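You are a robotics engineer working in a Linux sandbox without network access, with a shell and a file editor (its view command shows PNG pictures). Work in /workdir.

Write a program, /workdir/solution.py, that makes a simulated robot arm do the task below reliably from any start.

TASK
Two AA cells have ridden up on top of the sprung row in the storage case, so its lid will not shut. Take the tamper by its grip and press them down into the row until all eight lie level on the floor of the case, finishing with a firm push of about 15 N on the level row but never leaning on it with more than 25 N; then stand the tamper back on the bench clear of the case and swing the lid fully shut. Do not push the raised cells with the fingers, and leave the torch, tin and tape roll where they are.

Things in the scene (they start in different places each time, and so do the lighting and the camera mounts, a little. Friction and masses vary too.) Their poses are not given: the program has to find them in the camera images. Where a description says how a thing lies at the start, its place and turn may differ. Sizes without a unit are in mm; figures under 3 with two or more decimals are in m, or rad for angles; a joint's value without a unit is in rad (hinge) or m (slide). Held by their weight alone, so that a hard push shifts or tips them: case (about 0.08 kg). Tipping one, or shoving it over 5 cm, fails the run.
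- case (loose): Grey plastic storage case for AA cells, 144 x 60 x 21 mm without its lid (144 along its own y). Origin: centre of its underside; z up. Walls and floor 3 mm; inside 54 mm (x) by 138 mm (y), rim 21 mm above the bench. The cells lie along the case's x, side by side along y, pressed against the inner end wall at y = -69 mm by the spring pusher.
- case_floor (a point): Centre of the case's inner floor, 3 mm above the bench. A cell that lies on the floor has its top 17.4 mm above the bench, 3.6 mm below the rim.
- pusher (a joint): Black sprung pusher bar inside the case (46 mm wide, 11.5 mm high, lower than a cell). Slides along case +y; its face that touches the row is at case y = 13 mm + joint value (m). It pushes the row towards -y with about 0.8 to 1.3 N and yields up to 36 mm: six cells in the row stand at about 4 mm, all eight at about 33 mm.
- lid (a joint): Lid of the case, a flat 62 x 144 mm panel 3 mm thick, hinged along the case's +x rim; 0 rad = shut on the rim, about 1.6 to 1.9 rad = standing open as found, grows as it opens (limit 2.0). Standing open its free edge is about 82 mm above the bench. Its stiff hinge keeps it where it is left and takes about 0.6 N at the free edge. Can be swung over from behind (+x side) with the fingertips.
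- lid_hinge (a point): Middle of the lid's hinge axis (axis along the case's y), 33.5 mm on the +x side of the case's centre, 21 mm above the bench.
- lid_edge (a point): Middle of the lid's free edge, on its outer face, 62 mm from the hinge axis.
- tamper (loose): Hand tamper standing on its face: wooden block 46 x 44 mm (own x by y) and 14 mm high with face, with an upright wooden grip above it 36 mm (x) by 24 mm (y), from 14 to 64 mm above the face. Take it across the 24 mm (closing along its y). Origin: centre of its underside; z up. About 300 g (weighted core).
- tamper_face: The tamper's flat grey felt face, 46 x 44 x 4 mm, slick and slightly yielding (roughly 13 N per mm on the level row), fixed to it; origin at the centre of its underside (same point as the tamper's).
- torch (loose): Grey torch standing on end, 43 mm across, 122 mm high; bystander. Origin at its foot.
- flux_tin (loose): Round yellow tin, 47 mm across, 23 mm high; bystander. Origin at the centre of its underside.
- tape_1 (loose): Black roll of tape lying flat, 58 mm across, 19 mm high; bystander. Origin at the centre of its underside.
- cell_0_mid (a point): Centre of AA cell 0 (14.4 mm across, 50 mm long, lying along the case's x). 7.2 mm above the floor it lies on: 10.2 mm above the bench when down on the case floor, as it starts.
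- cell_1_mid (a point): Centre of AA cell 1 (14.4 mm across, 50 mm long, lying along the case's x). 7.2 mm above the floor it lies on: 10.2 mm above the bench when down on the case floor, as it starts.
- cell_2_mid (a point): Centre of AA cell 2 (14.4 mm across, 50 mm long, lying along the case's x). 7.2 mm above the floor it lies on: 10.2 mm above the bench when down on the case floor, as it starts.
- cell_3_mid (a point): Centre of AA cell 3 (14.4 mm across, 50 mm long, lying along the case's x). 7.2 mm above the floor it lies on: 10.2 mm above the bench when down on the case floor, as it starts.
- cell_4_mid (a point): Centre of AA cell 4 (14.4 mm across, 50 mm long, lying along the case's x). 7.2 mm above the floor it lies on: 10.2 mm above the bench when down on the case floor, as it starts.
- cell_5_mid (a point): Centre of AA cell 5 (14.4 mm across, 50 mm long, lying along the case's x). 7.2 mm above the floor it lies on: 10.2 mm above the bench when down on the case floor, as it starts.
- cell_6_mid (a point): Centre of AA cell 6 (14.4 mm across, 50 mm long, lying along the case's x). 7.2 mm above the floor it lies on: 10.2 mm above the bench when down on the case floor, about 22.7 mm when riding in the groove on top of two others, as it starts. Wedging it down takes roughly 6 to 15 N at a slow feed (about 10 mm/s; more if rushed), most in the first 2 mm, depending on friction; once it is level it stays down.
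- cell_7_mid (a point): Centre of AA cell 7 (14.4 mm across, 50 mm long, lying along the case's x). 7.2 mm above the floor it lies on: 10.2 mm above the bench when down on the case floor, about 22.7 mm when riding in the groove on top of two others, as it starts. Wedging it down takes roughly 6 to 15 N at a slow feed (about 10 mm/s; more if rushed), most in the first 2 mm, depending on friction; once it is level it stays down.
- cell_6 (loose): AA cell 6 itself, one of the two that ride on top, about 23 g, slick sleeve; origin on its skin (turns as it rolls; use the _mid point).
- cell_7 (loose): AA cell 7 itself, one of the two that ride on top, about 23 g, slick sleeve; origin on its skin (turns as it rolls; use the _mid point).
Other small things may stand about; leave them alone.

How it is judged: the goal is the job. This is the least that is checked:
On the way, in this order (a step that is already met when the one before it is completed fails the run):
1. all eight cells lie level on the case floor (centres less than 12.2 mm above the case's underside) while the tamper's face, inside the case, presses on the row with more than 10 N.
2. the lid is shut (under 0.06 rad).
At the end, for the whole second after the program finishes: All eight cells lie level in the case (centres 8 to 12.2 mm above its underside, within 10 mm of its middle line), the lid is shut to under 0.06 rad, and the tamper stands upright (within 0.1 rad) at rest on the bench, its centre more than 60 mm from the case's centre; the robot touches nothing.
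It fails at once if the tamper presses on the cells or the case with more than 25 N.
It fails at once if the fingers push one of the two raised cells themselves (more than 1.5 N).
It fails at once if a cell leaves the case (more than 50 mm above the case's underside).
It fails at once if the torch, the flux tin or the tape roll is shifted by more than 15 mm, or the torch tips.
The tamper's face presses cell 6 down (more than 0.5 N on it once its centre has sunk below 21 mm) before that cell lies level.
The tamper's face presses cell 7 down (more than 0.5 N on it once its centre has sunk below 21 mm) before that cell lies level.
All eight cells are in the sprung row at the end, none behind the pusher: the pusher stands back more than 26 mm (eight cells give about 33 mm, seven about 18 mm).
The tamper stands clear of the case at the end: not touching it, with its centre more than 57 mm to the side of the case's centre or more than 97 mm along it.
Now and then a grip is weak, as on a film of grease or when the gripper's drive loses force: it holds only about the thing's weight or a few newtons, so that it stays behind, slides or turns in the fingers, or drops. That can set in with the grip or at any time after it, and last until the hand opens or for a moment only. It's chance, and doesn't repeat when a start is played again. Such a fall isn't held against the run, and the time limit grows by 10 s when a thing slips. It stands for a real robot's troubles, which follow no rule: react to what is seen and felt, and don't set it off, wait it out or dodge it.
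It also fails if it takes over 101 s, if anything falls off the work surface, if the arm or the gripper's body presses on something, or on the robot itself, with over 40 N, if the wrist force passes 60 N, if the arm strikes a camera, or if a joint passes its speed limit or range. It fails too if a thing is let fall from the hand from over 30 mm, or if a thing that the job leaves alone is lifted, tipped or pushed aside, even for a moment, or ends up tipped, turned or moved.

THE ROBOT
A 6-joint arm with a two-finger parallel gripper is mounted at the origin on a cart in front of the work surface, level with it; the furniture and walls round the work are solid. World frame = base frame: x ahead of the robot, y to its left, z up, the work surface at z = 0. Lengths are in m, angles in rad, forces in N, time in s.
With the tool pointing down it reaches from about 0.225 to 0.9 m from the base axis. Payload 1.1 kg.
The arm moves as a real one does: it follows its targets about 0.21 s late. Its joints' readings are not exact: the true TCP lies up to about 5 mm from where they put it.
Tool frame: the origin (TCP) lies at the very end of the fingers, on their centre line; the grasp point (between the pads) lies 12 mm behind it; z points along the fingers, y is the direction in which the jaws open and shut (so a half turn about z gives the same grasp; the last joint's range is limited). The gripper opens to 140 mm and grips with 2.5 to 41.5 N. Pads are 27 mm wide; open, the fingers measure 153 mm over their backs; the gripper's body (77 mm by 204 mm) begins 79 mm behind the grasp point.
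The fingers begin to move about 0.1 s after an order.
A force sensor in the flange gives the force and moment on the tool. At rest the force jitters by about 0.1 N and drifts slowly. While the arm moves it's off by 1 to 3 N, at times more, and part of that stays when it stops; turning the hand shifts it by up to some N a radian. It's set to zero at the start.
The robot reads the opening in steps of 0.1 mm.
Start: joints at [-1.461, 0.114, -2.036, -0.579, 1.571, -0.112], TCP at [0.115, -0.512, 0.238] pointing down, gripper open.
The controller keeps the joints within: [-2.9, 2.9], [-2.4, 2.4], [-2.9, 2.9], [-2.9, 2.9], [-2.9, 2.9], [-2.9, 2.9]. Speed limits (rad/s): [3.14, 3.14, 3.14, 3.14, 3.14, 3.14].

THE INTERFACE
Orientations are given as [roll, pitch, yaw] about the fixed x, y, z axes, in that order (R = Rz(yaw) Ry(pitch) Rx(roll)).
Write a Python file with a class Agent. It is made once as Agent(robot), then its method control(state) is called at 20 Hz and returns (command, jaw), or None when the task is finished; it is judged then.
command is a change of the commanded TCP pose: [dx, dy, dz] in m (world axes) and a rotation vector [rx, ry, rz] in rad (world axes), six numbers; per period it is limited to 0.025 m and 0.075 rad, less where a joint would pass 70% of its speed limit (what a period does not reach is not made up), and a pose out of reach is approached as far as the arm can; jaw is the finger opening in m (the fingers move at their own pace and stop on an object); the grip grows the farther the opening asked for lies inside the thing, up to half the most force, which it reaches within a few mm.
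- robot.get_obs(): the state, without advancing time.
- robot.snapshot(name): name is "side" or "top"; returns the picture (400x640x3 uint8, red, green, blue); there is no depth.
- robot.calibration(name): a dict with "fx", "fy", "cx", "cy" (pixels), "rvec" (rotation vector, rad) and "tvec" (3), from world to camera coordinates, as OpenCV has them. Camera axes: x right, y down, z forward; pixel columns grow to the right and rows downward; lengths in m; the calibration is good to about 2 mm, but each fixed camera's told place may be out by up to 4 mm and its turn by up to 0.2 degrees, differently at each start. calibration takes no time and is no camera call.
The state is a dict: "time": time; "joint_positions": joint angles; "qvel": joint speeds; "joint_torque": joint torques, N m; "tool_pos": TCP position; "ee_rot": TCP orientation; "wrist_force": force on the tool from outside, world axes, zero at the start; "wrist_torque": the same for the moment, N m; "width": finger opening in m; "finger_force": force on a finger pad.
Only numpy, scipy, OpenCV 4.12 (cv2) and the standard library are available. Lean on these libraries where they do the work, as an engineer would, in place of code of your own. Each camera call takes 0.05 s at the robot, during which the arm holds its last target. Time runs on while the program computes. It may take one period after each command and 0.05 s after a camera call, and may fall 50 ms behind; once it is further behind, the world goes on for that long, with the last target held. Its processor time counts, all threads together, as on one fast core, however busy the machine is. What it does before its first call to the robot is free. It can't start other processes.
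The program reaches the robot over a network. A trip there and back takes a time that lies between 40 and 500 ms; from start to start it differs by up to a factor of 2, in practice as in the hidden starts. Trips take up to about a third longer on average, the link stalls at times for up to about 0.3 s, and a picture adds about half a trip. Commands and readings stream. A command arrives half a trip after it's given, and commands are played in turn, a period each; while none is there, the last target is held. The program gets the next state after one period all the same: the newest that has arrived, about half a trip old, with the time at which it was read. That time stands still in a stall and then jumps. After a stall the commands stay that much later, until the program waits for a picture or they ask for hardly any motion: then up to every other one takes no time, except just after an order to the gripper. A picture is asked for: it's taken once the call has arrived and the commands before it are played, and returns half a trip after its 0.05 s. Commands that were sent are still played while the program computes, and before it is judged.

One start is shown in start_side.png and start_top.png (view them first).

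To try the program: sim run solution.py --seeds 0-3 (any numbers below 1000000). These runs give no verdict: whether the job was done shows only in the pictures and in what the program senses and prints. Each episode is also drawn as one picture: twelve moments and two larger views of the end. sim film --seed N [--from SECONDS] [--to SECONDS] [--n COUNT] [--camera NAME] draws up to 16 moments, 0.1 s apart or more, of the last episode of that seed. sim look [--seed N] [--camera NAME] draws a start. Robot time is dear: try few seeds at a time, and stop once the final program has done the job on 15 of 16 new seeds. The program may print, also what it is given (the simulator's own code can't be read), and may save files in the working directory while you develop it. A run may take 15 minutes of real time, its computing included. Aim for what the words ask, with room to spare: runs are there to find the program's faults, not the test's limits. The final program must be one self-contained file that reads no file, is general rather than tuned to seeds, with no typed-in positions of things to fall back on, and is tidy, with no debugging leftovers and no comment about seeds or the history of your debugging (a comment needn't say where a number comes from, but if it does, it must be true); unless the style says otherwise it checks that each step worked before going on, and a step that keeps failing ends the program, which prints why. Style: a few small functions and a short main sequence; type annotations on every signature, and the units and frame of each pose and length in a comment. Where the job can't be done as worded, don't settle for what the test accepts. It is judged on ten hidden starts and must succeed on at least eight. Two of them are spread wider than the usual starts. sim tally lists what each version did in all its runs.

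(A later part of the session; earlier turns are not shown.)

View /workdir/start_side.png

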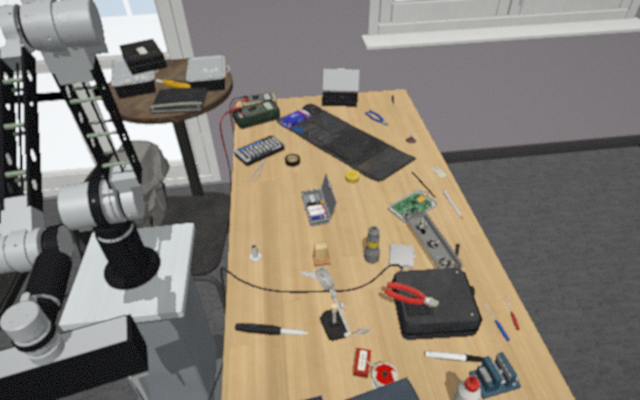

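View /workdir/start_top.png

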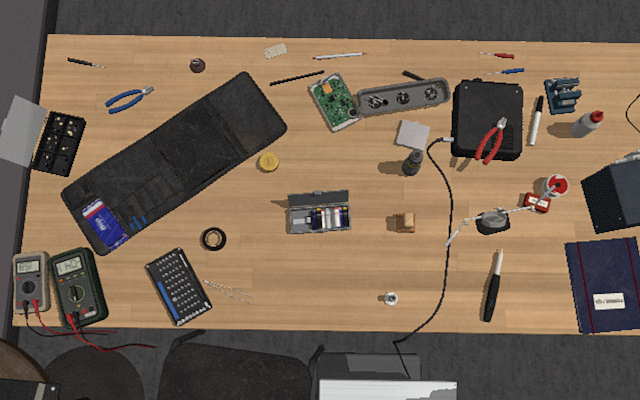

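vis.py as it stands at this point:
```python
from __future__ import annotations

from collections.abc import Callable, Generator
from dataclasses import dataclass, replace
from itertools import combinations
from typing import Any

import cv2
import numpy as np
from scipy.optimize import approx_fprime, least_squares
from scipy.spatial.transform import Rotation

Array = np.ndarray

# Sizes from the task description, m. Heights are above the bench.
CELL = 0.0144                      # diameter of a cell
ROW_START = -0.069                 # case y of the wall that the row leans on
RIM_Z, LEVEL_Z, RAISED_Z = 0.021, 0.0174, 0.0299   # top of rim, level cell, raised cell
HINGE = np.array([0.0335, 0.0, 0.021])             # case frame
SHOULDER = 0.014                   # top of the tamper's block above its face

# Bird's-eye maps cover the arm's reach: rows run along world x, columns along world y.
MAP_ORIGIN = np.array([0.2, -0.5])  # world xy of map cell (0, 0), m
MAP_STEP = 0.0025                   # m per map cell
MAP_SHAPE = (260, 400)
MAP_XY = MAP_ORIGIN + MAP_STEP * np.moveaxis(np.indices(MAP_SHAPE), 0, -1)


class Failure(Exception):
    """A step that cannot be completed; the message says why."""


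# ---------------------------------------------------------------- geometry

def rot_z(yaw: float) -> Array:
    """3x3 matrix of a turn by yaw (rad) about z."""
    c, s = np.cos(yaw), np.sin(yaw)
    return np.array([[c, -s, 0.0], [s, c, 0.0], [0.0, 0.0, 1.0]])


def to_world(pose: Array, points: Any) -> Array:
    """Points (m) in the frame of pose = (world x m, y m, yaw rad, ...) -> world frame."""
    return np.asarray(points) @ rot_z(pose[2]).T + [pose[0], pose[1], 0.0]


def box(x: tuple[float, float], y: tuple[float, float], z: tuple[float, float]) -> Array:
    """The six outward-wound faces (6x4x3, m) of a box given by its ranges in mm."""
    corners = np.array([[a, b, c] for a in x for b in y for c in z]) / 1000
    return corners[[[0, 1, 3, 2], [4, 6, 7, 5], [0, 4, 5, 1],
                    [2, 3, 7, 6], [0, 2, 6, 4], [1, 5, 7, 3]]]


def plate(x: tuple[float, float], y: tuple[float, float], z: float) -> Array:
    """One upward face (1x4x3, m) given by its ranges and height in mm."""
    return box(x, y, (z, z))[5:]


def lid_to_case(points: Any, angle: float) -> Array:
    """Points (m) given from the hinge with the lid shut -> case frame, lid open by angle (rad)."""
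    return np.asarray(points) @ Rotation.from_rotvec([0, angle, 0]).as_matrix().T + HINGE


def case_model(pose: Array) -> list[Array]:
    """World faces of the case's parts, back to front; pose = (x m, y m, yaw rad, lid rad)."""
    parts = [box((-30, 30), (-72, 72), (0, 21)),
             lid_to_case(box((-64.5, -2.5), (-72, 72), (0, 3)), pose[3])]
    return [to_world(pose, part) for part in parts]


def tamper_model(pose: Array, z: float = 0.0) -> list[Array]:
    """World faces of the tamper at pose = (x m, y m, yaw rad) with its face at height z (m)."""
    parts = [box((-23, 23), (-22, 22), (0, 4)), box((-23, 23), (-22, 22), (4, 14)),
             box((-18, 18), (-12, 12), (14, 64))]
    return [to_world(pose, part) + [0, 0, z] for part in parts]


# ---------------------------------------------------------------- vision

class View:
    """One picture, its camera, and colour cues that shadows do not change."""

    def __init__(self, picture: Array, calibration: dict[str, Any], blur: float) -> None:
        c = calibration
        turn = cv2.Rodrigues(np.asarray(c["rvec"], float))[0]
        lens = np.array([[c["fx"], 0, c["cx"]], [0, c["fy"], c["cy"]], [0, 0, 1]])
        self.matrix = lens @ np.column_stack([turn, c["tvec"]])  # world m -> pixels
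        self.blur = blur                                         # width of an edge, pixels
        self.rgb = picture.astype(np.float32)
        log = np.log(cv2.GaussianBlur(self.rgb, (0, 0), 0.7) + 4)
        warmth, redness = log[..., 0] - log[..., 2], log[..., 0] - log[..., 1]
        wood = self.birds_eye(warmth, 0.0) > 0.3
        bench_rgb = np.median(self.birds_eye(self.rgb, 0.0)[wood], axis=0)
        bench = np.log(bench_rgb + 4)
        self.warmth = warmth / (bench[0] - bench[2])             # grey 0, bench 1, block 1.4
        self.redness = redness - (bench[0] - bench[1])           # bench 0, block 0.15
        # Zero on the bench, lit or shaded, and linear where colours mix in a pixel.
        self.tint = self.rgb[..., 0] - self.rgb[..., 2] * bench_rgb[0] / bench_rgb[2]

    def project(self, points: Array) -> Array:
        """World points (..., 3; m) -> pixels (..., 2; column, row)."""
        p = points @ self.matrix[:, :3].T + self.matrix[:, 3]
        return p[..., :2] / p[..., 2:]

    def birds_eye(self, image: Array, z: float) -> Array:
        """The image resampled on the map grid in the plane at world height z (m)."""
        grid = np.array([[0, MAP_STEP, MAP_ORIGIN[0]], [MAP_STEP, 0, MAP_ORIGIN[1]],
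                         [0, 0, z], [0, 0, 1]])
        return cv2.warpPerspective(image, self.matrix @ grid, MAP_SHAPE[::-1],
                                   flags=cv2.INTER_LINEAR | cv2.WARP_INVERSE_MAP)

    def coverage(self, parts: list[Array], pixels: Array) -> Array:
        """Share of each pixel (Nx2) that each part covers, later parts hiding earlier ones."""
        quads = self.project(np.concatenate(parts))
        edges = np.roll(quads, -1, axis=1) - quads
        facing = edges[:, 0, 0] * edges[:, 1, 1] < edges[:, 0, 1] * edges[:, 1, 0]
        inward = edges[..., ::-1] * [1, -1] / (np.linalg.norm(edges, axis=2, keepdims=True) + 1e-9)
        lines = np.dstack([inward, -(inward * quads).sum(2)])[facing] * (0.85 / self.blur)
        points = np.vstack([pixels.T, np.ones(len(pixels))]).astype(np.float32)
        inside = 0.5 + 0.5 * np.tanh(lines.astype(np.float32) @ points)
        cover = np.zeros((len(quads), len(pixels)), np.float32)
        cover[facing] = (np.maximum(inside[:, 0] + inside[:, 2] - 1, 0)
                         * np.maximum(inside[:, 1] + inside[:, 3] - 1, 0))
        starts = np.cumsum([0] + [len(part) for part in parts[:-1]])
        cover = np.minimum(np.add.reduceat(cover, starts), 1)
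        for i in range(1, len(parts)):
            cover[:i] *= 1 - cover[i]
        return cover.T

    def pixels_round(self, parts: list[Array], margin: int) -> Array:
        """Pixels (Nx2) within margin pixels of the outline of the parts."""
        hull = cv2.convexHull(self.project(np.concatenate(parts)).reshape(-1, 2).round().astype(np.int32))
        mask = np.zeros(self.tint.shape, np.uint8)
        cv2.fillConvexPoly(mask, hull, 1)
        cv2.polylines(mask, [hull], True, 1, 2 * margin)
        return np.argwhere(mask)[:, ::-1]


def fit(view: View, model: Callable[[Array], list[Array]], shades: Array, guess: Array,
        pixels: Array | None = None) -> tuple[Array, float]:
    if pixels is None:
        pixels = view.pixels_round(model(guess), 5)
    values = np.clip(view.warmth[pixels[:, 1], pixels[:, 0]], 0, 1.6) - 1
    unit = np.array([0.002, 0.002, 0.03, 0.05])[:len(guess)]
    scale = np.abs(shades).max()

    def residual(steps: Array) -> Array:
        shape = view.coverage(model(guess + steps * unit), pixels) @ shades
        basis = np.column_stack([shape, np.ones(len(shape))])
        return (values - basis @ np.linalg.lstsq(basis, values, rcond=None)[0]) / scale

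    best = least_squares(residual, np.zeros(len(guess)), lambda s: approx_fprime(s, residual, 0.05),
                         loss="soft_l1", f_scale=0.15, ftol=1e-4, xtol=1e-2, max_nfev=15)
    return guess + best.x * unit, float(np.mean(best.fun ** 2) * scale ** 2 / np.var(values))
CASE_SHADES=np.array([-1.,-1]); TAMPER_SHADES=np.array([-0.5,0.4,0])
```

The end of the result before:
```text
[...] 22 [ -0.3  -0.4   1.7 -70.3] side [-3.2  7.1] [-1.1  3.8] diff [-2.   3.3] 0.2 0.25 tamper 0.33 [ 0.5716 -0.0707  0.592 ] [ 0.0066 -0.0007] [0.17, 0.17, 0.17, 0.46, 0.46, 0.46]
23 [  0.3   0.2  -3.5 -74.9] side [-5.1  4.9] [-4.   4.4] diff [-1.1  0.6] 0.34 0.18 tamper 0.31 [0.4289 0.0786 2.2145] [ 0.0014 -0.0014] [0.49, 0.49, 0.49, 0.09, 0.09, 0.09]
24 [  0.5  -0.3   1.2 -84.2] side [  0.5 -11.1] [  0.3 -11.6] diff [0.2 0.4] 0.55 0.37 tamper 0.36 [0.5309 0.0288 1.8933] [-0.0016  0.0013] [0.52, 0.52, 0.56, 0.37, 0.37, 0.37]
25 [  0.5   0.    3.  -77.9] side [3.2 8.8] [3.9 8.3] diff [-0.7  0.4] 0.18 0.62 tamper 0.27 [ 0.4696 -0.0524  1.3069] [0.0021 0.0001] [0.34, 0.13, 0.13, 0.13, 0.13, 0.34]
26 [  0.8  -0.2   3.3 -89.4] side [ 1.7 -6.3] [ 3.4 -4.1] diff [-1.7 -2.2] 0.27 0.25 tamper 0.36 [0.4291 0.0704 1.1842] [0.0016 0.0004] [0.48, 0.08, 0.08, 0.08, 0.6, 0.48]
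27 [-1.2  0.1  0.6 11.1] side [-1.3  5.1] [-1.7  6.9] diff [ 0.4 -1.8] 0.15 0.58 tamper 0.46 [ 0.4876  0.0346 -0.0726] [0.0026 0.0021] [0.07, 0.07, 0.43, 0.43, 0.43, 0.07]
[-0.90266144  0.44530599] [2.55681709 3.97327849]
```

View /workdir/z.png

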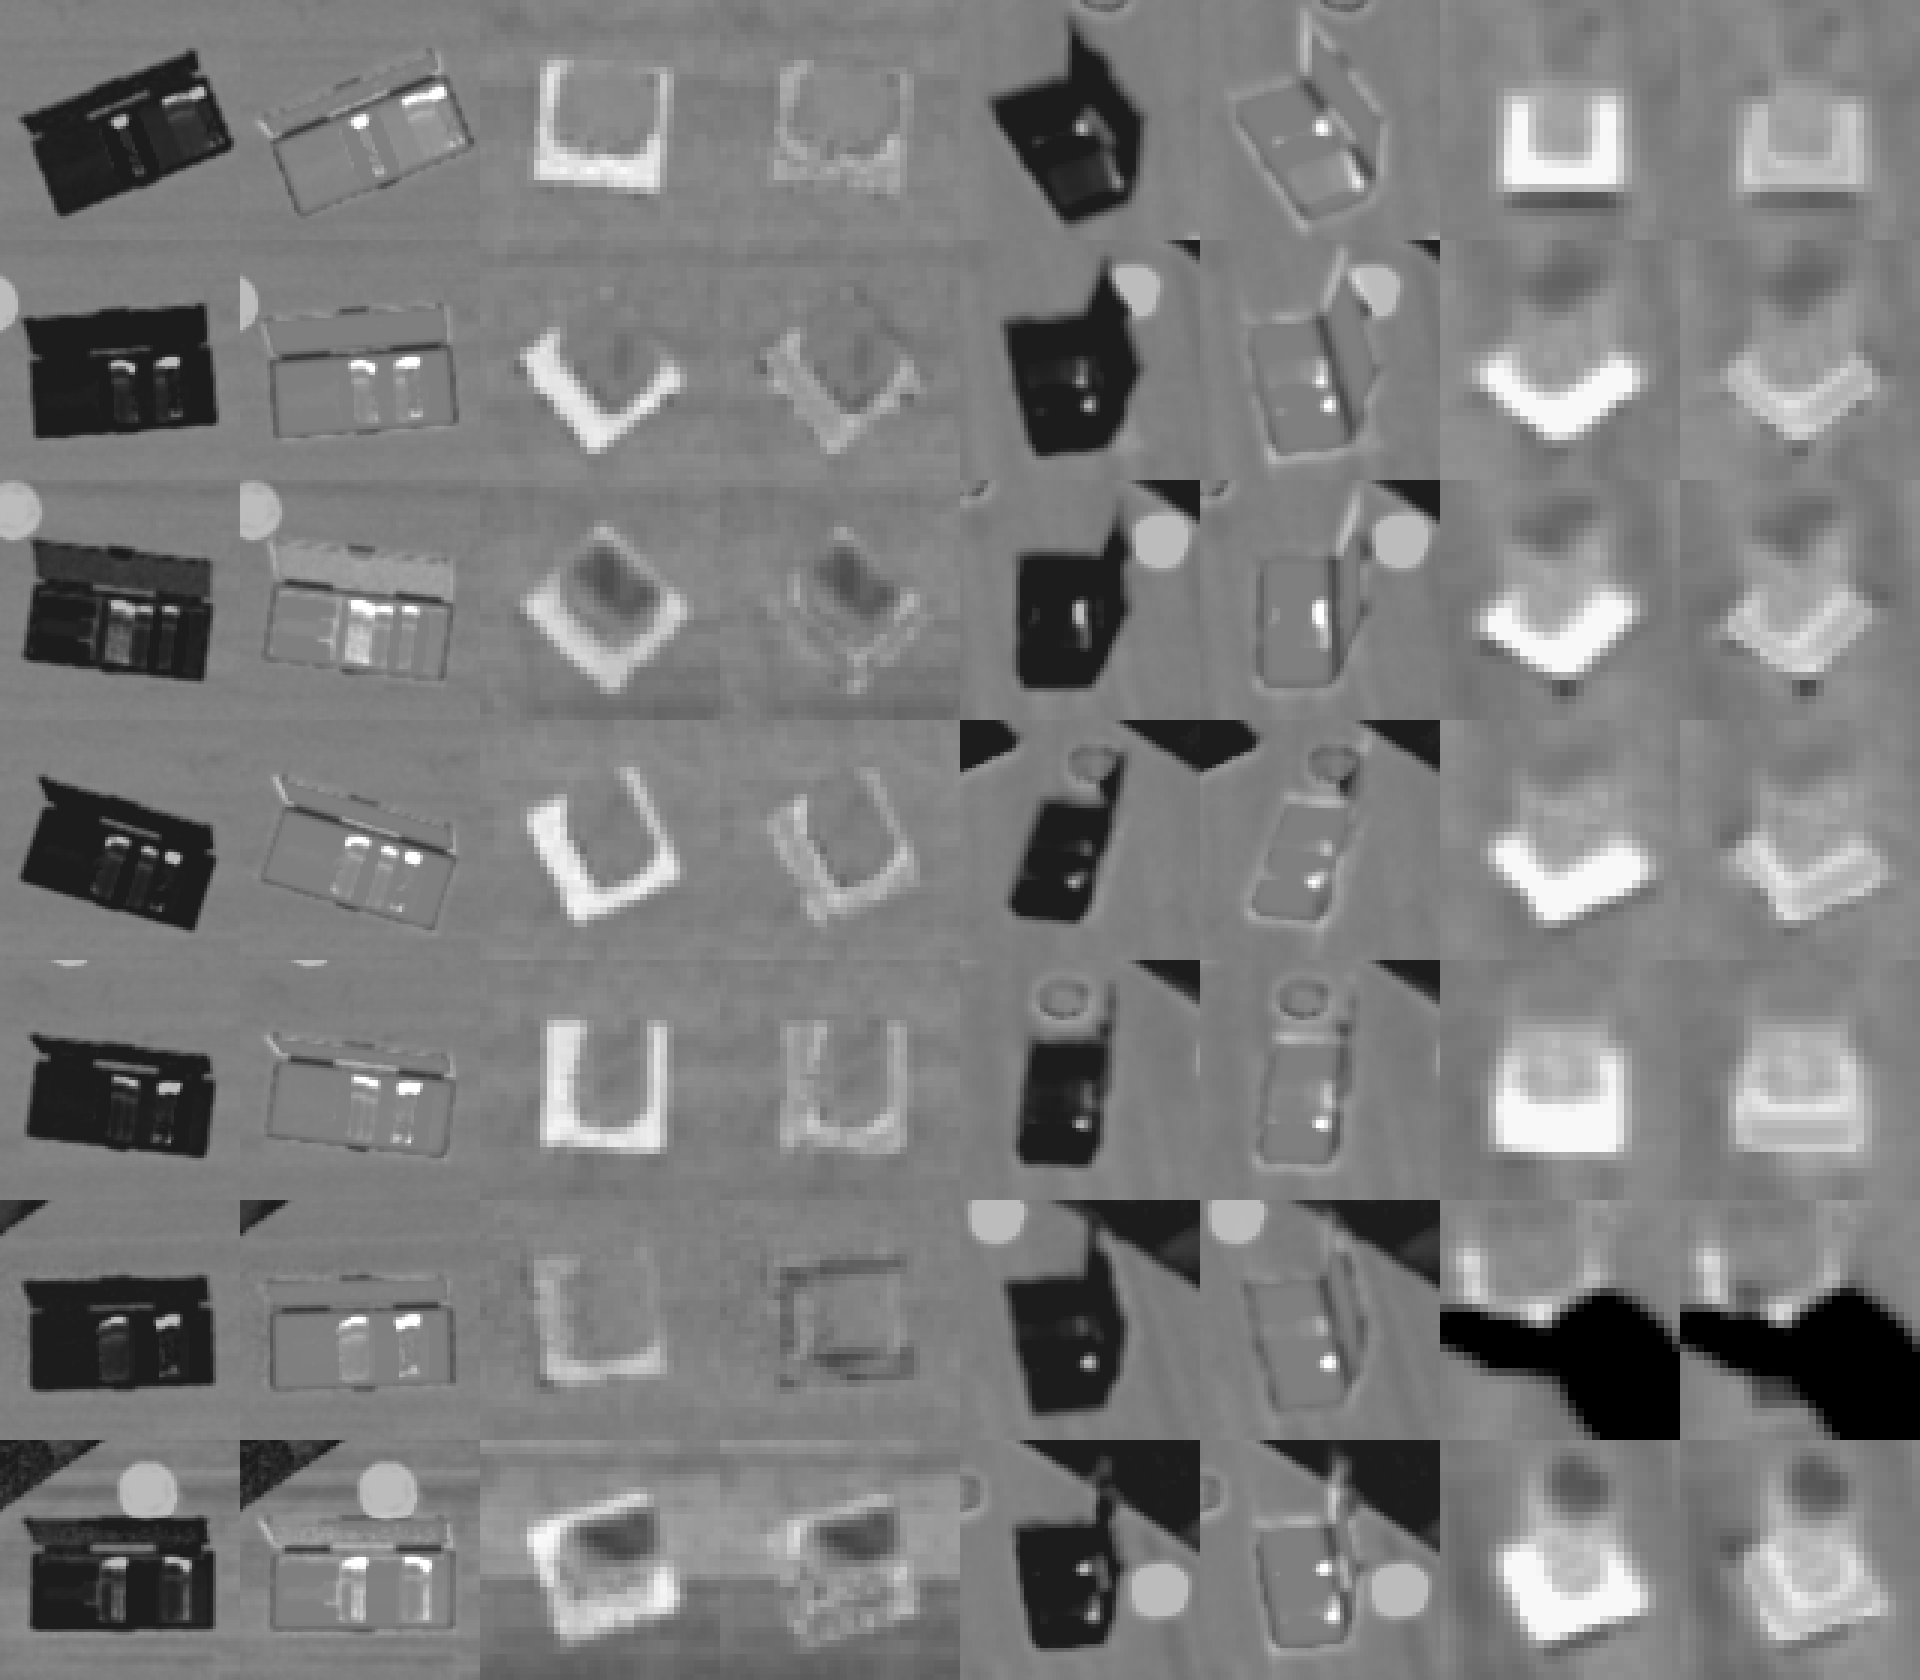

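```bash
cd /workdir; sed -i 's/box((-64.5, -2.5)/box((-62, 0)/' vis.py; cat > exp_tail.py <<'E'

import pickle
class Agent:
    def __init__(s, robot):
        s.r=robot; s.log=[]; s.pics={}; s.g=s.main(); s.jaw=0.056; s.tag=''
    def control(s,st):
        s.st=st
        try: c=next(s.g)
        except StopIteration:
            pickle.dump((s.log,s.pics),open('/workdir/data/exp.pkl','wb')); return None
        s.log.append((s.tag,dict(st),s.t.copy(),s.jaw))
        return c,s.jaw
    def meas(s): return np.r_[s.st['tool_pos'],s.t[3]+(s.st['ee_rot'][2]-s.t[3]+np.pi)%(2*np.pi)-np.pi]
    def step(s,d):
        s.t=s.t+d
        return [d[0],d[1],d[2],0,0,d[3]]
    def wait(s,T):
        for _ in range(int(T*20)): yield s.step(np.zeros(4))
    def move(s,g,v=0.25):
        d=np.array(g)-s.t; n=int(max(np.linalg.norm(d[:3])/v*1.57,abs(d[3])/1.2*1.57,0.3)*20)+1
        for k in np.diff((1-np.cos(np.linspace(0,np.pi,n+1)))/2): yield s.step(d*k)
        yield from s.wait(0.8)
        print(s.tag,round(s.st['time'],2),((s.meas()-s.t)*1000).round(1),s.st['wrist_force'].round(2),s.st['ee_rot'].round(3),s.st['width'])
    def feed(s,F,zmin,v):
        f0=s.st['wrist_force'][2]
        while s.st['wrist_force'][2]-f0<F and s.t[2]>zmin: yield s.step(np.array([0,0,-v/20,0]))
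        yield from s.wait(1)
        print(s.tag,'feed',s.t[2],s.meas()[2],s.st['wrist_force'][2]-f0)
    def look(s,n,k=None):
        p=s.r.snapshot(n); s.pics[k or n]=(p,s.r.calibration(n),s.st['tool_pos'])
        return View(p,s.r.calibration(n),0.9 if n=='top' else 1.3)
    def main(s):
        s.t=np.r_[s.st['tool_pos'],s.st['ee_rot'][2]]
        top=s.look('top');side=s.look('side');c=find_case(top);tp=find_tamper(top)
        yaw=c[2]+np.pi/2; ty=yaw+(tp[2]-yaw+np.pi/2)%np.pi-np.pi/2
        s.tag='over'; yield from s.move([*tp[:2],0.2,ty],0.35)
        s.tag='down'; yield from s.move([*tp[:2],0.024,ty],0.15)
        s.tag='loose'; s.jaw=0.027; yield from s.wait(1.2)
        s.tag='seat'; yield from s.feed(3,0.005,0.003)
        zs=s.meas()[2]
        s.tag='close'; s.jaw=0.01; yield from s.wait(1.0)
        s.tag='lift'; yield from s.move([*tp[:2],zs+0.015,ty],0.05)
        sp=to_world(c,[-0.085,-0.03,0])
        s.tag='spot'; yield from s.move([*sp[:2],zs+0.015,yaw],0.12)
        s.look('side','side2');s.look('top','top2')
        s.tag='bench'; yield from s.move([*sp[:2],zs+0.005,yaw],0.05)
        yield from s.feed(6,zs-0.006,0.002)
        s.tag='up'; yield from s.move([*sp[:2],zs+0.038,yaw],0.05)
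        p=to_world(c,[0,0.006,0])
        s.tag='overcase'; yield from s.move([*p[:2],zs+0.038,yaw],0.1)
        s.look('side','side3');s.look('top','top3')
        s.tag='press'; yield from s.feed(14,zs+0.0225,0.004)
        s.tag='press2'; yield from s.feed(6,zs+0.014,0.0015)
        s.tag='up'; yield from s.move([*p[:2],zs+0.038,yaw],0.05)
E
(cat vis.py; tail -n +2 vis2.py; cat exp_tail.py) > exp.py; sim run exp.py --seeds 7
cat > plot.py <<'E'
import pickle,sys,numpy as np,cv2
log,pics=pickle.load(open(sys.argv[1],'rb'))
for tag,st,t,j in log:
    if tag in sys.argv[2:]: print(tag,f"{st['time']:.2f} cmd {t[2]*1e3:.2f} z {st['tool_pos'][2]*1e3:.2f}",st['wrist_force'].round(1),st['wrist_torque'].round(2),round(st['width']*1e3,1),round(st['finger_force'],1))
E
python plot.py data/exp.pkl loose seat close lift bench press press2 | awk 'NR%2==0'
```

```text
seed 7: ran (45.26 s, 0.58 s of it while the program computed)
  peaks (forces smoothed over 0.04 s; joint_speed as a share of its limit): {'wrist_N': 47.98, 'joint_speed': 0.25}
  printed:
    case 1.38 [ 0.4308  0.262  -0.2208  1.8747] [-0.0017 -0.0005] 0.193
    tamper 0.36 [0.558  0.0305 1.2037] [0.0005 0.0005] [0.51, 0.1, 0.1, 0.1, 0.1, 0.51]
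    over 5.16 [ 0.  -0.9  0.8 -0.4] [-6.   -1.52  0.49] [ 3.141 -0.     1.203] 0.056016
    down 7.8 [ 0.2 -0.8  0.9  0. ] [-5.57 -0.83  1.03] [ 3.141 -0.     1.204] 0.056016
    seat feed 0.00974999999999989 0.012557844575800827 11.514142256138935
    lift 17.15 [-0.1 -0.7  0.6  0. ] [-6.2  -1.79 -1.74] [-3.141  0.     1.204] 0.023904
    spot 22.01 [ 0.1 -0.8  0.7 -0.1] [-5.2  -1.62 -2.02] [-3.141  0.     1.35 ] 0.023904
    bench 23.69 [7.8 4.2 8.9 0.9] [-14.23  -3.78  44.63] [ 3.119 -0.021  1.351] 0.023904
    bench feed 0.006457844575800882 0.016302709557055088 1.0879621009904952
    up 32.44 [ 0.  -0.8  0.7 -0.1] [-6.03 -1.45 -3.23] [-3.141  0.     1.35 ] 0.02376
    overcase 34.69 [-0.  -0.7  0.7  0.1] [-6.68 -1.52 -3.18] [-3.141  0.     1.35 ] 0.02376
    press feed 0.03495784457580092 0.036600231724211285 9.860046137673692
    press2 feed 0.03293284457580096 0.03606202596701045 7.108029305487318
    up 43.8 [ 0.1 -0.9  0.6 -0.1] [-6.3  -1.42 -3.77] [-3.141  0.     1.35 ] 0.02376
seed 7 drawn, picture: /workdir/pics/film_33_7.png
1 run
loose 7.86 cmd 24.00 z 24.87 [-5.5 -0.7  1. ] [0.01 0.13 0.08] 56.0 0.0
loose 7.96 cmd 24.00 z 24.82 [-5.8 -0.7  0.8] [0.   0.15 0.07] 56.0 0.0
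loose 8.06 cmd 24.00 z 24.79 [-5.7 -0.8  0.7] [0.01 0.11 0.07] 55.7 0.0
loose 8.15 cmd 24.00 z 24.77 [-5.8 -0.8  0.5] [-0.01  0.15  0.07] 42.5 0.0
loose 8.25 cmd 24.00 z 24.70 [-5.7 -0.7  0.3] [0.06 0.13 0.08] 29.2 0.1
loose 8.35 cmd 24.00 z 24.68 [-6.1 -1.   0.9] [0.05 0.26 0.06] 27.2 0.3
loose 8.45 cmd 24.00 z 24.68 [-6.3 -0.9  1.2] [0.04 0.27 0.08] 27.1 0.3
loose 8.55 cmd 24.00 z 24.68 [-6.1 -1.   1.2] [0.04 0.28 0.07] 27.1 0.3
loose 8.64 cmd 24.00 z 24.69 [-6.3 -0.9  1. ] [0.05 0.29 0.07] 27.1 0.4
loose 8.75 cmd 24.00 z 24.68 [-6.4 -0.9  1.2] [0.06 0.3  0.07] 27.1 0.4
loose 8.85 cmd 24.00 z 24.68 [-6.4 -0.9  1.3] [0.05 0.28 0.08] 27.1 0.4
loose 8.95 cmd 24.00 z 24.68 [-6.4 -1.1  1.2] [0.05 0.27 0.08] 27.1 0.4
seat 9.05 cmd 23.70 z 24.67 [-6.2 -0.9  1.2] [0.06 0.29 0.08] 27.1 0.4
seat 9.15 cmd 23.40 z 24.68 [-6.3 -1.1  1.2] [0.05 0.27 0.06] 27.1 0.4
seat 9.26 cmd 23.10 z 24.68 [-6.3 -1.   1.1] [0.05 0.31 0.08] 27.1 0.4
seat 9.34 cmd 22.80 z 24.63 [-6.3 -1.   1.1] [0.07 0.29 0.08] 27.1 0.4
seat 9.45 cmd 22.50 z 24.38 [-6.6 -0.9  1. ] [0.03 0.27 0.08] 27.1 0.3
seat 9.53 cmd 22.20 z 24.12 [-6.5 -0.6  1.1] [0.04 0.28 0.08] 27.1 0.3
seat 9.66 cmd 21.90 z 23.74 [-6.6 -0.6  1.6] [0.07 0.32 0.08] 27.1 0.4
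seat 9.74 cmd 21.60 z 23.52 [-6.8 -0.9  1.3] [0.06 0.29 0.09] 27.1 0.3
seat 9.85 cmd 21.30 z 23.19 [-6.4 -1.   1.3] [0.05 0.29 0.08] 27.1 0.3
seat 9.95 cmd 21.00 z 22.90 [-6.5 -1.   1.6] [0.07 0.28 0.07] 27.1 0.3
seat 10.03 cmd 20.70 z 22.69 [-6.4 -0.7  1.4] [0.06 0.28 0.09] 27.1 0.3
seat 10.12 cmd 20.40 z 22.40 [-6.5 -0.5  1.4] [0.06 0.29 0.08] 27.1 0.3
seat 10.23 cmd 20.10 z 22.08 [-6.5 -0.6  0.8] [0.06 0.28 0.07] 27.1 0.3
seat 10.35 cmd 19.80 z 21.74 [-6.5 -0.7  0.8] [0.06 0.29 0.07] 27.1 0.3
seat 10.45 cmd 19.50 z 21.45 [-6.5 -0.7  1.1] [0.06 0.26 0.08] 27.1 0.3
seat 10.55 cmd 19.20 z 21.16 [-6.6 -0.8  1.1] [0.06 0.28 0.09] 27.1 0.3
seat 10.64 cmd 18.90 z 20.88 [-6.4 -0.7  1. ] [0.06 0.29 0.07] 27.1 0.3
seat 10.75 cmd 18.60 z 20.56 [-6.6 -0.8  0.9] [0.06 0.29 0.07] 27.1 0.3
seat 10.85 cmd 18.30 z 20.28 [-6.5 -0.5  1.1] [0.05 0.28 0.08] 27.1 0.3
seat 10.94 cmd 18.00 z 20.00 [-6.2 -0.7  1.1] [0.05 0.28 0.08] 27.1 0.3
seat 11.05 cmd 17.70 z 19.67 [-6.2 -0.4  0.9] [0.07 0.29 0.09] 27.1 0.3
seat 11.15 cmd 17.40 z 19.37 [-6.3 -0.6  1.1] [0.06 0.27 0.07] 27.1 0.3
seat 11.25 cmd 17.10 z 19.08 [-6.1 -0.7  0.6] [0.03 0.2  0.09] 27.1 0.1
seat 11.34 cmd 16.80 z 18.76 [-5.3 -1.3  0.6] [0.01 0.13 0.08] 27.1 0.0
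seat 11.37 cmd 16.50 z 18.68 [-5.5 -1.3  0.2] [-0.01  0.14  0.08] 27.1 0.0
seat 11.37 cmd 16.20 z 18.68 [-5.5 -1.3  0.2] [-0.01  0.14  0.08] 27.1 0.0
seat 11.63 cmd 15.90 z 17.94 [-5.1 -1.9  0.5] [-0.01  0.15  0.06] 27.1 0.1
seat 11.72 cmd 15.60 z 17.82 [-5.3 -1.9  0.2] [-0.01  0.14  0.07] 27.1 0.1
seat 11.85 cmd 15.30 z 17.65 [-5.1 -1.8  0.1] [-0.01  0.12  0.07] 27.1 0.0
seat 11.93 cmd 15.00 z 17.49 [-4.9 -1.6  0.1] [-0.02  0.12  0.07] 27.1 0.0
seat 12.05 cmd 14.70 z 17.16 [-5.2 -1.6  0. ] [-0.02  0.13  0.08] 27.1 0.0
seat 12.15 cmd 14.40 z 16.86 [-5.1 -1.7 -0.1] [-0.01  0.13  0.05] 27.1 0.0
seat 12.26 cmd 14.10 z 16.55 [-4.9 -1.7  0.1] [-0.02  0.1   0.07] 27.1 0.0
seat 12.34 cmd 13.80 z 16.30 [-5.2 -1.5  0.1] [-0.02  0.12  0.06] 27.1 0.0
seat 12.45 cmd 13.50 z 15.98 [-5.5 -1.7  0.3] [-0.02  0.14  0.07] 27.1 0.0
seat 12.56 cmd 13.20 z 15.66 [-5.5 -1.4  0.2] [0.   0.13 0.07] 27.1 0.0
seat 12.63 cmd 12.90 z 15.43 [-5.4 -1.2  0.1] [-0.01  0.12  0.08] 27.1 0.0
seat 12.75 cmd 12.60 z 15.09 [-5.3 -0.9  0.4] [-0.02  0.11  0.06] 27.1 0.0
seat 12.85 cmd 12.30 z 14.80 [-5.2 -0.8  0.2] [0.02 0.12 0.08] 27.1 0.0
seat 12.96 cmd 12.00 z 14.47 [-5.5 -0.9  0.6] [0.02 0.13 0.06] 27.1 0.0
seat 13.04 cmd 11.70 z 14.23 [-5.6 -0.9  0.5] [0.   0.12 0.08] 27.1 0.0
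seat 13.15 cmd 11.40 z 13.90 [-5.7 -0.8  0.6] [-0.    0.15  0.07] 27.1 0.0
seat 13.24 cmd 11.10 z 13.62 [-5.4 -1.1  0.7] [0.02 0.13 0.07] 27.1 0.0
seat 13.36 cmd 10.80 z 13.27 [-5.7 -1.1  0.5] [-0.    0.12  0.09] 27.1 0.0
seat 13.43 cmd 10.50 z 13.08 [-5.6 -1.1  0.6] [0.01 0.15 0.08] 27.1 0.0
seat 13.55 cmd 10.20 z 12.70 [-5.6 -1.3  0.6] [0.   0.14 0.07] 27.1 0.0
seat 13.62 cmd 9.90 z 12.59 [-6.5 -1.   3.1] [0.05 0.4  0.09] 27.1 1.3
seat 13.73 cmd 9.75 z 12.58 [-7.2 -1.3  4.6] [0.03 0.48 0.07] 27.1 2.0
seat 13.86 cmd 9.75 z 12.55 [-7.5 -1.2  7.3] [0.04 0.62 0.07] 27.1 3.4
seat 13.96 cmd 9.75 z 12.56 [-7.8 -1.2  8.7] [0.06 0.68 0.09] 27.1 4.1
seat 14.04 cmd 9.75 z 12.55 [-7.9 -1.1  9.6] [0.07 0.75 0.08] 27.1 4.7
seat 14.14 cmd 9.75 z 12.55 [-8.2 -1.1 11.1] [0.05 0.83 0.08] 27.1 5.5
seat 14.26 cmd 9.75 z 12.56 [-8.8 -1.5 12.2] [0.07 0.88 0.09] 27.1 5.9
seat 14.35 cmd 9.75 z 12.55 [-8.5 -1.6 12.3] [0.08 0.9  0.08] 27.1 6.1
seat 14.46 cmd 9.75 z 12.55 [-8.6 -1.5 12.3] [0.05 0.9  0.07] 27.1 6.1
seat 14.56 cmd 9.75 z 12.56 [-8.7 -1.5 12.4] [0.05 0.94 0.06] 27.1 6.2
seat 14.66 cmd 9.75 z 12.55 [-8.8 -1.3 12.5] [0.07 0.92 0.1 ] 27.1 6.2
close 14.75 cmd 9.75 z 12.56 [-8.8 -1.3 12.7] [0.07 0.93 0.08] 27.1 6.2
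close 14.86 cmd 9.75 z 12.55 [-8.8 -1.6 12.7] [0.06 0.93 0.08] 27.1 6.2
close 14.96 cmd 9.75 z 12.56 [-8.6 -1.6 12.4] [0.07 0.94 0.09] 27.1 6.2
close 15.06 cmd 9.75 z 12.55 [-7.9 -1.3 10.7] [0.01 0.76 0.1 ] 23.9 27.5
close 15.16 cmd 9.75 z 12.54 [-8.4 -1.3 12.6] [0.08 0.87 0.09] 23.9 27.7
close 15.22 cmd 9.75 z 12.53 [-6.8 -1.2 10.9] [0.08 0.56 0.09] 23.9 21.6
close 15.34 cmd 9.75 z 12.53 [-7.3 -1.1 10.8] [0.12 0.63 0.11] 24.0 11.9
close 15.43 cmd 9.75 z 12.53 [-7.3 -1.2 10.8] [0.09 0.63 0.09] 24.0 11.6
close 15.56 cmd 9.75 z 12.53 [-7.3 -1.2 10.9] [0.11 0.62 0.09] 24.0 11.5
close 15.66 cmd 9.75 z 12.53 [-7.3 -1.1 10.9] [0.11 0.62 0.09] 24.0 11.5
lift 15.76 cmd 10.05 z 12.52 [-7.4 -1.2 10.8] [0.12 0.61 0.09] 24.0 11.5
lift 15.85 cmd 12.36 z 12.53 [-7.3 -1.  10.7] [0.12 0.63 0.08] 24.0 11.5
lift 15.96 cmd 16.35 z 12.53 [-7.2 -1.1 11. ] [0.1  0.63 0.08] 24.0 11.5
lift 16.06 cmd 20.96 z 12.52 [-7.3 -1.1 10.9] [0.11 0.63 0.08] 24.0 11.5
lift 16.12 cmd 24.95 z 12.59 [-4.9 -1.1  5.6] [0.03 0.   0.08] 23.9 9.6
lift 16.25 cmd 27.25 z 12.98 [-5.8 -1.1 -1.7] [-0.02  0.11  0.05] 23.9 11.3
lift 16.36 cmd 27.56 z 16.72 [-6.  -1.4 -1.6] [0.03 0.23 0.07] 23.9 11.5
lift 16.46 cmd 27.56 z 21.21 [-6.2 -1.  -1.2] [0.03 0.25 0.07] 23.9 11.5
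lift 16.55 cmd 27.56 z 24.58 [-5.9 -0.5 -1.4] [0.04 0.26 0.06] 23.9 11.5
lift 16.65 cmd 27.56 z 26.63 [-6.1 -1.  -1.2] [0.02 0.24 0.07] 23.9 11.5
lift 16.74 cmd 27.56 z 27.34 [-5.9 -1.3 -1.5] [0.02 0.2  0.09] 23.9 11.5
lift 16.86 cmd 27.56 z 27.61 [-6.1 -1.4 -1.7] [0.02 0.25 0.08] 23.9 11.5
lift 16.93 cmd 27.56 z 27.76 [-6.1 -1.3 -1.8] [0.01 0.26 0.08] 23.9 11.5
lift 17.05 cmd 27.56 z 27.99 [-6.1 -1.4 -1.9] [0.01 0.26 0.1 ] 23.9 11.5
bench 22.01 cmd 27.06 z 28.28 [-5.2 -1.6 -2. ] [-0.    0.11  0.08] 23.9 20.7
bench 22.64 cmd 23.67 z 28.28 [-5.2 -1.6 -2.1] [-0.    0.12  0.08] 23.9 20.7
bench 22.75 cmd 19.44 z 28.28 [-5.2 -1.7 -2.1] [-0.01  0.12  0.07] 23.9 20.7
bench 22.84 cmd 17.56 z 28.32 [-5.3 -1.6 -2.2] [0.01 0.17 0.06] 23.9 20.7
bench 22.95 cmd 17.56 z 28.16 [-8.9 -3.1 18.6] [-0.42  1.04  0.03] 23.9 20.8
bench 23.05 cmd 17.56 z 27.86 [-12.3  -4.7  36.4] [-0.78  1.65  0.04] 23.9 20.9
bench 23.14 cmd 17.56 z 27.42 [-12.   -3.2  39.1] [-0.41  1.41 -0.  ] 23.9 20.8
bench 23.24 cmd 17.56 z 26.79 [-11.9  -2.8  40.7] [-0.3   1.5   0.02] 23.9 20.8
bench 23.34 cmd 17.56 z 26.54 [-12.9  -3.7  44.1] [-0.49  1.78  0.04] 23.9 20.9
bench 23.43 cmd 17.56 z 26.45 [-12.8  -3.4  43.4] [-0.42  1.66  0.03] 23.9 20.9
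bench 23.54 cmd 17.56 z 26.42 [-14.4  -3.6  44.6] [-0.5   1.93  0.05] 23.9 20.9
bench 23.64 cmd 17.56 z 26.42 [-14.3  -3.6  44.6] [-0.51  1.99  0.04] 23.9 20.9
bench 23.75 cmd 17.36 z 26.43 [-14.2  -3.8  44.8] [-0.52  2.02  0.04] 23.9 20.9
bench 23.82 cmd 17.16 z 26.42 [-14.4  -3.7  44.8] [-0.54  2.03  0.05] 23.9 20.9
bench 23.93 cmd 16.96 z 26.42 [-14.6  -3.9  45.2] [-0.55  2.06  0.05] 23.9 20.9
bench 24.05 cmd 16.76 z 26.35 [-12.7  -3.4  42.5] [-0.36  1.62  0.03] 23.9 20.9
bench 24.14 cmd 16.56 z 26.23 [-12.4  -2.9  42.1] [-0.26  1.63  0.03] 23.9 20.9
bench 24.25 cmd 16.36 z 26.13 [-12.5  -2.7  42.9] [-0.3   1.65  0.02] 23.9 20.9
bench 24.35 cmd 16.16 z 26.01 [-13.4  -3.1  45.7] [-0.38  1.86  0.03] 23.9 20.9
bench 24.44 cmd 15.96 z 25.89 [-13.8  -3.2  46.4] [-0.34  1.9   0.03] 23.9 20.9
bench 24.55 cmd 15.76 z 25.68 [-13.8  -3.3  46. ] [-0.33  1.89  0.05] 23.9 20.9
bench 24.63 cmd 15.56 z 25.58 [-14.1  -3.3  46.5] [-0.38  1.93  0.05] 23.9 20.9
bench 24.74 cmd 15.36 z 25.39 [-12.7  -2.4  44.2] [-0.16  1.71  0.04] 23.9 20.9
bench 24.85 cmd 15.16 z 25.18 [-12.3  -1.9  44.1] [-0.08  1.62  0.03] 23.9 20.9
bench 24.95 cmd 14.96 z 25.03 [-13.5  -2.7  47.2] [-0.24  1.91  0.03] 23.9 20.9
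bench 25.04 cmd 14.76 z 24.91 [-12.9  -2.4  45.1] [-0.11  1.77  0.01] 23.9 20.9
bench 25.14 cmd 14.56 z 24.67 [-12.1  -2.   43.1] [-0.    1.56  0.01] 23.9 20.9
bench 25.25 cmd 14.36 z 24.50 [-13.4  -2.1  47.5] [-0.15  1.91  0.02] 23.9 20.9
bench 25.35 cmd 14.16 z 24.31 [-12.1  -1.5  45.2] [0.02 1.71 0.04] 23.9 20.9
bench 25.45 cmd 13.96 z 24.13 [-11.7  -1.4  43.3] [0.07 1.6  0.01] 23.9 20.9
bench 25.53 cmd 13.76 z 23.99 [-12.6  -1.5  45.9] [0.02 1.73 0.02] 23.9 20.9
bench 25.64 cmd 13.56 z 23.75 [-12.8  -1.6  47.1] [-0.    1.78  0.01] 23.9 20.9
bench 25.72 cmd 13.36 z 23.65 [-12.5  -1.6  46. ] [0.04 1.74 0.03] 23.9 20.9
bench 25.85 cmd 13.16 z 23.38 [-11.1  -0.5  42.3] [0.27 1.49 0.02] 23.9 20.9
bench 25.93 cmd 12.96 z 23.27 [-11.8  -0.6  42.3] [0.24 1.52 0.04] 23.9 20.9
bench 26.03 cmd 12.76 z 23.14 [-12.4  -1.   44.1] [0.12 1.73 0.03] 23.9 20.9
bench 26.15 cmd 12.56 z 22.86 [-13.5  -1.3  47.6] [0.07 1.91 0.04] 23.9 21.0
bench 26.24 cmd 12.36 z 22.74 [-13.8  -1.1  47.9] [0.05 1.98 0.04] 23.9 21.0
bench 26.33 cmd 12.16 z 22.60 [-13.6  -0.7  46.5] [0.15 1.91 0.04] 23.9 20.9
bench 26.44 cmd 11.96 z 22.31 [-12.6  -0.3  45.3] [0.27 1.75 0.03] 23.9 20.9
bench 26.54 cmd 11.76 z 22.12 [-12.   -0.2  45.1] [0.27 1.62 0.03] 23.9 20.9
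bench 26.62 cmd 11.56 z 21.96 [-12.7  -0.2  46.3] [0.23 1.82 0.03] 23.9 20.9
bench 26.75 cmd 11.36 z 21.73 [-11.5   0.6  43.3] [0.39 1.56 0.05] 23.9 20.9
bench 26.83 cmd 11.16 z 21.60 [-11.9   0.3  42.7] [0.4  1.59 0.01] 23.9 20.9
bench 26.93 cmd 10.96 z 21.41 [-13.1  -0.5  47.7] [0.2  1.99 0.05] 23.9 21.0
bench 27.04 cmd 10.76 z 21.18 [-12.5   0.1  46.6] [0.32 1.85 0.03] 23.9 21.0
bench 27.15 cmd 10.56 z 21.03 [-12.7  -0.2  47.9] [0.27 1.9  0.03] 23.9 21.0
bench 27.25 cmd 10.36 z 20.83 [-11.8   0.5  45.6] [0.41 1.72 0.01] 23.9 20.9
bench 27.35 cmd 10.16 z 20.67 [-12.5   0.4  47.8] [0.33 1.89 0.04] 23.9 21.0
bench 27.45 cmd 9.96 z 20.46 [-12.    0.5  45.1] [0.43 1.74 0.02] 23.9 20.9
bench 27.52 cmd 9.76 z 20.23 [-11.5   1.   43.9] [0.5  1.65 0.02] 23.9 20.9
bench 27.65 cmd 9.56 z 19.99 [-12.2   0.6  45.9] [0.44 1.73 0.03] 23.9 20.9
bench 27.74 cmd 9.36 z 19.78 [-11.4   1.2  43.8] [0.55 1.6  0.05] 23.9 20.9
bench 27.84 cmd 9.16 z 19.62 [-12.    0.5  46.4] [0.44 1.74 0.03] 23.9 20.9
bench 27.93 cmd 8.96 z 19.41 [-11.1   1.   43.8] [0.61 1.59 0.03] 23.9 20.9
bench 28.05 cmd 8.76 z 19.22 [-11.5   1.4  43. ] [0.61 1.6  0.03] 23.9 21.0
bench 28.14 cmd 8.56 z 19.04 [-12.3   0.9  46. ] [0.53 1.87 0.06] 23.9 21.0
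bench 28.24 cmd 8.36 z 18.84 [-11.5   1.5  45.5] [0.62 1.63 0.06] 23.9 20.9
bench 28.34 cmd 8.16 z 18.63 [-10.7   1.7  44. ] [0.69 1.52 0.05] 23.9 20.9
bench 28.45 cmd 7.96 z 18.47 [-12.5   1.3  46.8] [0.57 1.84 0.06] 23.9 21.0
bench 28.53 cmd 7.76 z 18.35 [-12.2   1.5  45.8] [0.61 1.8  0.06] 23.9 20.9
bench 28.65 cmd 7.56 z 18.13 [-12.4   1.7  47. ] [0.58 1.89 0.04] 23.9 21.0
bench 28.73 cmd 7.36 z 17.93 [-12.    2.1  45.8] [0.63 1.73 0.06] 23.9 20.9
bench 28.84 cmd 7.16 z 17.78 [-12.3   1.9  47.4] [0.58 1.89 0.06] 23.9 21.0
bench 28.94 cmd 6.96 z 17.56 [-11.3   2.4  44.5] [0.75 1.65 0.04] 23.9 20.9
bench 29.04 cmd 6.76 z 17.35 [-10.8   2.9  41.5] [0.83 1.55 0.04] 23.9 20.9
bench 29.14 cmd 6.56 z 17.17 [-11.7   2.3  46.2] [0.67 1.75 0.05] 23.9 20.9
bench 29.24 cmd 6.46 z 16.95 [-11.2   3.   43.7] [0.81 1.61 0.04] 23.9 20.9
bench 29.34 cmd 6.46 z 16.78 [-11.8   2.1  46.6] [0.68 1.85 0.04] 23.9 20.9
bench 29.43 cmd 6.46 z 16.57 [-10.9   3.1  43.4] [0.85 1.63 0.04] 23.9 20.9
bench 29.55 cmd 6.46 z 16.41 [-11.7   2.7  46.2] [0.71 1.82 0.05] 23.9 21.0
bench 29.65 cmd 6.46 z 16.30 [-12.    2.8  45.6] [0.78 1.77 0.06] 23.9 20.9
bench 29.72 cmd 6.46 z 16.30 [-12.1   3.   45.7] [0.78 1.78 0.06] 23.9 20.9
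bench 29.85 cmd 6.46 z 16.30 [-12.1   2.7  45.8] [0.75 1.81 0.05] 23.9 21.0
bench 29.95 cmd 6.46 z 16.30 [-12.2   2.8  45.8] [0.75 1.81 0.05] 23.9 21.0
bench 30.05 cmd 6.46 z 16.30 [-12.    2.8  45.9] [0.75 1.82 0.04] 23.9 21.0
bench 30.14 cmd 6.46 z 16.31 [-12.    2.8  45.8] [0.74 1.83 0.05] 23.9 21.0
press 34.69 cmd 50.36 z 51.31 [-6.7 -1.5 -3.2] [0.07 0.24 0.06] 23.8 20.7
press 35.28 cmd 49.96 z 51.29 [-6.9 -1.7 -3.1] [0.06 0.27 0.06] 23.8 20.7
press 35.38 cmd 49.56 z 51.29 [-6.8 -1.7 -3. ] [0.08 0.26 0.06] 23.8 20.7
press 35.47 cmd 49.16 z 51.18 [-6.7 -1.9 -3. ] [0.07 0.24 0.06] 23.8 20.7
press 35.58 cmd 48.76 z 50.80 [-6.8 -1.5 -2.9] [0.11 0.25 0.06] 23.8 20.7
press 35.68 cmd 48.36 z 50.41 [-6.9 -1.7 -2.9] [0.09 0.25 0.07] 23.8 20.7
press 35.77 cmd 47.96 z 50.22 [-6.9 -1.6 -2.9] [0.1  0.26 0.08] 23.8 20.7
press 35.88 cmd 47.56 z 49.88 [-6.7 -1.9 -2.7] [0.1  0.26 0.07] 23.8 20.7
press 35.98 cmd 47.16 z 49.54 [-6.8 -1.5 -3.1] [0.12 0.26 0.07] 23.8 20.7
press 36.08 cmd 46.76 z 49.20 [-6.8 -1.6 -3.1] [0.09 0.27 0.06] 23.8 20.7
press 36.17 cmd 46.36 z 48.88 [-6.5 -1.8 -2.9] [0.09 0.26 0.06] 23.8 20.7
press 36.27 cmd 45.96 z 48.53 [-6.6 -1.6 -2.5] [0.11 0.27 0.04] 23.8 20.7
press 36.38 cmd 45.56 z 48.03 [-6.8 -1.3 -2.8] [0.1  0.25 0.05] 23.8 20.7
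press 36.48 cmd 45.16 z 47.53 [-6.7 -1.5 -2.4] [0.11 0.27 0.06] 23.8 20.7
press 36.58 cmd 44.76 z 47.10 [-6.9 -1.6 -2.7] [0.1  0.26 0.05] 23.8 20.7
press 36.67 cmd 44.36 z 46.69 [-6.7 -1.4 -2.8] [0.11 0.26 0.04] 23.8 20.7
press 36.78 cmd 43.96 z 46.24 [-6.5 -1.2 -2.6] [0.12 0.25 0.05] 23.8 20.7
press 36.87 cmd 43.56 z 45.91 [-7.1 -1.4 -2.7] [0.11 0.27 0.06] 23.8 20.7
press 36.98 cmd 43.16 z 45.44 [-6.8 -1.3 -2.3] [0.1  0.28 0.06] 23.8 20.7
press 37.07 cmd 42.76 z 45.23 [-7.1 -1.8 -1. ] [0.08 0.37 0.05] 23.8 20.7
press 37.17 cmd 42.36 z 45.04 [-7.1 -1.6  0.2] [0.04 0.43 0.04] 23.8 20.7
press 37.27 cmd 41.96 z 44.84 [-7.4 -1.6  2. ] [ 0.02  0.54 -0.  ] 23.8 20.7
press 37.38 cmd 41.56 z 44.63 [-7.9 -1.1  4.1] [ 0.04  0.66 -0.  ] 23.8 20.7
press 37.47 cmd 41.16 z 44.40 [-8.2 -0.5  5.5] [ 0.15  0.63 -0.02] 23.8 20.7
press 37.58 cmd 40.76 z 44.11 [-7.6  0.1  5.8] [ 0.26  0.54 -0.01] 23.8 20.7
press 37.67 cmd 40.36 z 43.79 [-7.   0.1  5.3] [0.32 0.47 0.  ] 23.8 20.7
press 37.77 cmd 39.96 z 43.14 [-6.5  0.3  3.3] [0.35 0.39 0.  ] 23.8 20.7
press 37.85 cmd 39.56 z 42.40 [-6.9 -0.4  1.7] [0.27 0.36 0.03] 23.8 20.7
press 37.98 cmd 39.16 z 40.99 [-6.6 -0.7 -0.4] [0.2  0.29 0.03] 23.8 20.7
press 38.07 cmd 38.76 z 40.48 [-6.7 -0.5 -0.3] [0.17 0.32 0.02] 23.8 20.7
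press 38.17 cmd 38.36 z 40.14 [-6.6 -1.  -0.5] [0.15 0.32 0.04] 23.8 20.7
press 38.27 cmd 37.96 z 39.90 [-6.7 -0.8 -0.3] [0.15 0.31 0.03] 23.8 20.7
press 38.38 cmd 37.56 z 39.58 [-6.7 -0.9 -0.5] [0.14 0.3  0.04] 23.8 20.7
press 38.48 cmd 37.16 z 39.28 [-6.6 -1.2 -0.9] [0.16 0.31 0.06] 23.8 20.7
press 38.57 cmd 36.76 z 38.95 [-6.7 -1.2 -1.2] [0.16 0.29 0.04] 23.8 20.7
press 38.68 cmd 36.36 z 38.55 [-6.5 -1.1 -0.9] [0.14 0.28 0.05] 23.8 20.7
press 38.77 cmd 35.96 z 38.25 [-6.2 -1.  -0.9] [0.15 0.29 0.04] 23.8 20.7
press 38.88 cmd 35.56 z 37.88 [-6.4 -1.1 -1.2] [0.14 0.29 0.03] 23.8 20.7
press 38.98 cmd 35.16 z 37.53 [-6.3 -1.  -1.4] [0.12 0.28 0.06] 23.8 20.7
press 39.08 cmd 34.96 z 37.25 [-6.4 -1.1 -0.4] [0.07 0.3  0.02] 23.8 20.7
press 39.17 cmd 34.96 z 37.06 [-6.8 -1.4  1.2] [0.01 0.41 0.03] 23.8 20.7
press 39.28 cmd 34.96 z 36.87 [-7.3 -1.8  3. ] [-0.04  0.46  0.  ] 23.8 20.7
press 39.38 cmd 34.96 z 36.72 [-8.4 -1.9  5. ] [-0.09  0.6   0.  ] 23.8 20.7
press 39.46 cmd 34.96 z 36.63 [-8.5 -1.6  6.1] [-0.11  0.62 -0.03] 23.8 20.7
press 39.58 cmd 34.96 z 36.60 [-9.2 -1.7  6.5] [-0.11  0.7  -0.03] 23.8 20.7
press 39.66 cmd 34.96 z 36.59 [-9.1 -1.8  6.6] [-0.13  0.69 -0.05] 23.8 20.7
press 39.78 cmd 34.96 z 36.59 [-8.7 -1.7  6.5] [-0.12  0.66 -0.04] 23.8 20.7
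press 39.88 cmd 34.96 z 36.59 [-8.8 -1.7  6.3] [-0.11  0.66 -0.03] 23.8 20.7
press 39.98 cmd 34.96 z 36.59 [-8.8 -1.7  6.6] [-0.12  0.67 -0.04] 23.8 20.7
press2 40.07 cmd 34.88 z 36.60 [-8.7 -1.7  6.7] [-0.12  0.64 -0.04] 23.8 20.7
press2 40.17 cmd 34.73 z 36.60 [-8.8 -1.6  6.6] [-0.12  0.63 -0.03] 23.8 20.7
press2 40.27 cmd 34.58 z 36.60 [-8.7 -1.7  6.4] [-0.1   0.65 -0.02] 23.8 20.7
press2 40.37 cmd 34.43 z 36.60 [-8.8 -1.5  6.6] [-0.12  0.67 -0.03] 23.8 20.7
press2 40.48 cmd 34.28 z 36.54 [-9.  -1.8  7.4] [-0.13  0.73 -0.07] 23.8 20.7
press2 40.58 cmd 34.13 z 36.51 [-9.6 -1.9  8. ] [-0.17  0.8  -0.07] 23.8 20.7
press2 40.68 cmd 33.98 z 36.47 [-9.6 -2.1  8.3] [-0.19  0.78 -0.05] 23.8 20.7
press2 40.78 cmd 33.83 z 36.42 [-9.7 -2.1  9. ] [-0.23  0.81 -0.06] 23.8 20.7
press2 40.88 cmd 33.68 z 36.38 [-9.8 -2.2  9.6] [-0.27  0.87 -0.06] 23.8 20.7
press2 40.98 cmd 33.53 z 36.35 [-10.1  -2.2  10. ] [-0.27  0.86 -0.08] 23.8 20.7
press2 41.08 cmd 33.38 z 36.30 [-10.5  -2.6  10.8] [-0.33  0.92 -0.1 ] 23.8 20.7
press2 41.18 cmd 33.23 z 36.26 [-10.6  -2.8  11.7] [-0.39  0.97 -0.1 ] 23.8 20.7
press2 41.26 cmd 33.08 z 36.25 [-9.2 -2.1 10.9] [-0.22  0.67 -0.09] 23.8 20.7
press2 41.38 cmd 32.93 z 36.22 [-10.   -2.2  12.2] [-0.26  0.8  -0.11] 23.8 20.7
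press2 41.47 cmd 32.93 z 36.19 [-10.3  -2.4  12.6] [-0.32  0.84 -0.09] 23.8 20.7
press2 41.58 cmd 32.93 z 36.12 [-10.4  -1.5  12.3] [-0.14  0.8  -0.08] 23.8 20.7
press2 41.67 cmd 32.93 z 36.09 [-10.7  -1.5  13.7] [-0.21  0.88 -0.1 ] 23.8 20.7
press2 41.78 cmd 32.93 z 36.07 [-11.   -1.8  13.6] [-0.22  0.9  -0.13] 23.8 20.7
press2 41.88 cmd 32.93 z 36.06 [-10.9  -1.7  13.8] [-0.23  0.93 -0.12] 23.8 20.7
press2 41.98 cmd 32.93 z 36.06 [-10.8  -1.9  13.7] [-0.23  0.92 -0.11] 23.8 20.7
press2 42.08 cmd 32.93 z 36.06 [-10.8  -1.9  13.8] [-0.23  0.91 -0.11] 23.8 20.7
press2 42.17 cmd 32.93 z 36.06 [-10.8  -1.9  13.9] [-0.24  0.92 -0.13] 23.8 20.7
press2 42.27 cmd 32.93 z 36.06 [-10.8  -1.9  13.9] [-0.23  0.92 -0.12] 23.8 20.7
press2 42.38 cmd 32.93 z 36.06 [-10.9  -1.9  13.8] [-0.26  0.92 -0.1 ] 23.8 20.7
```

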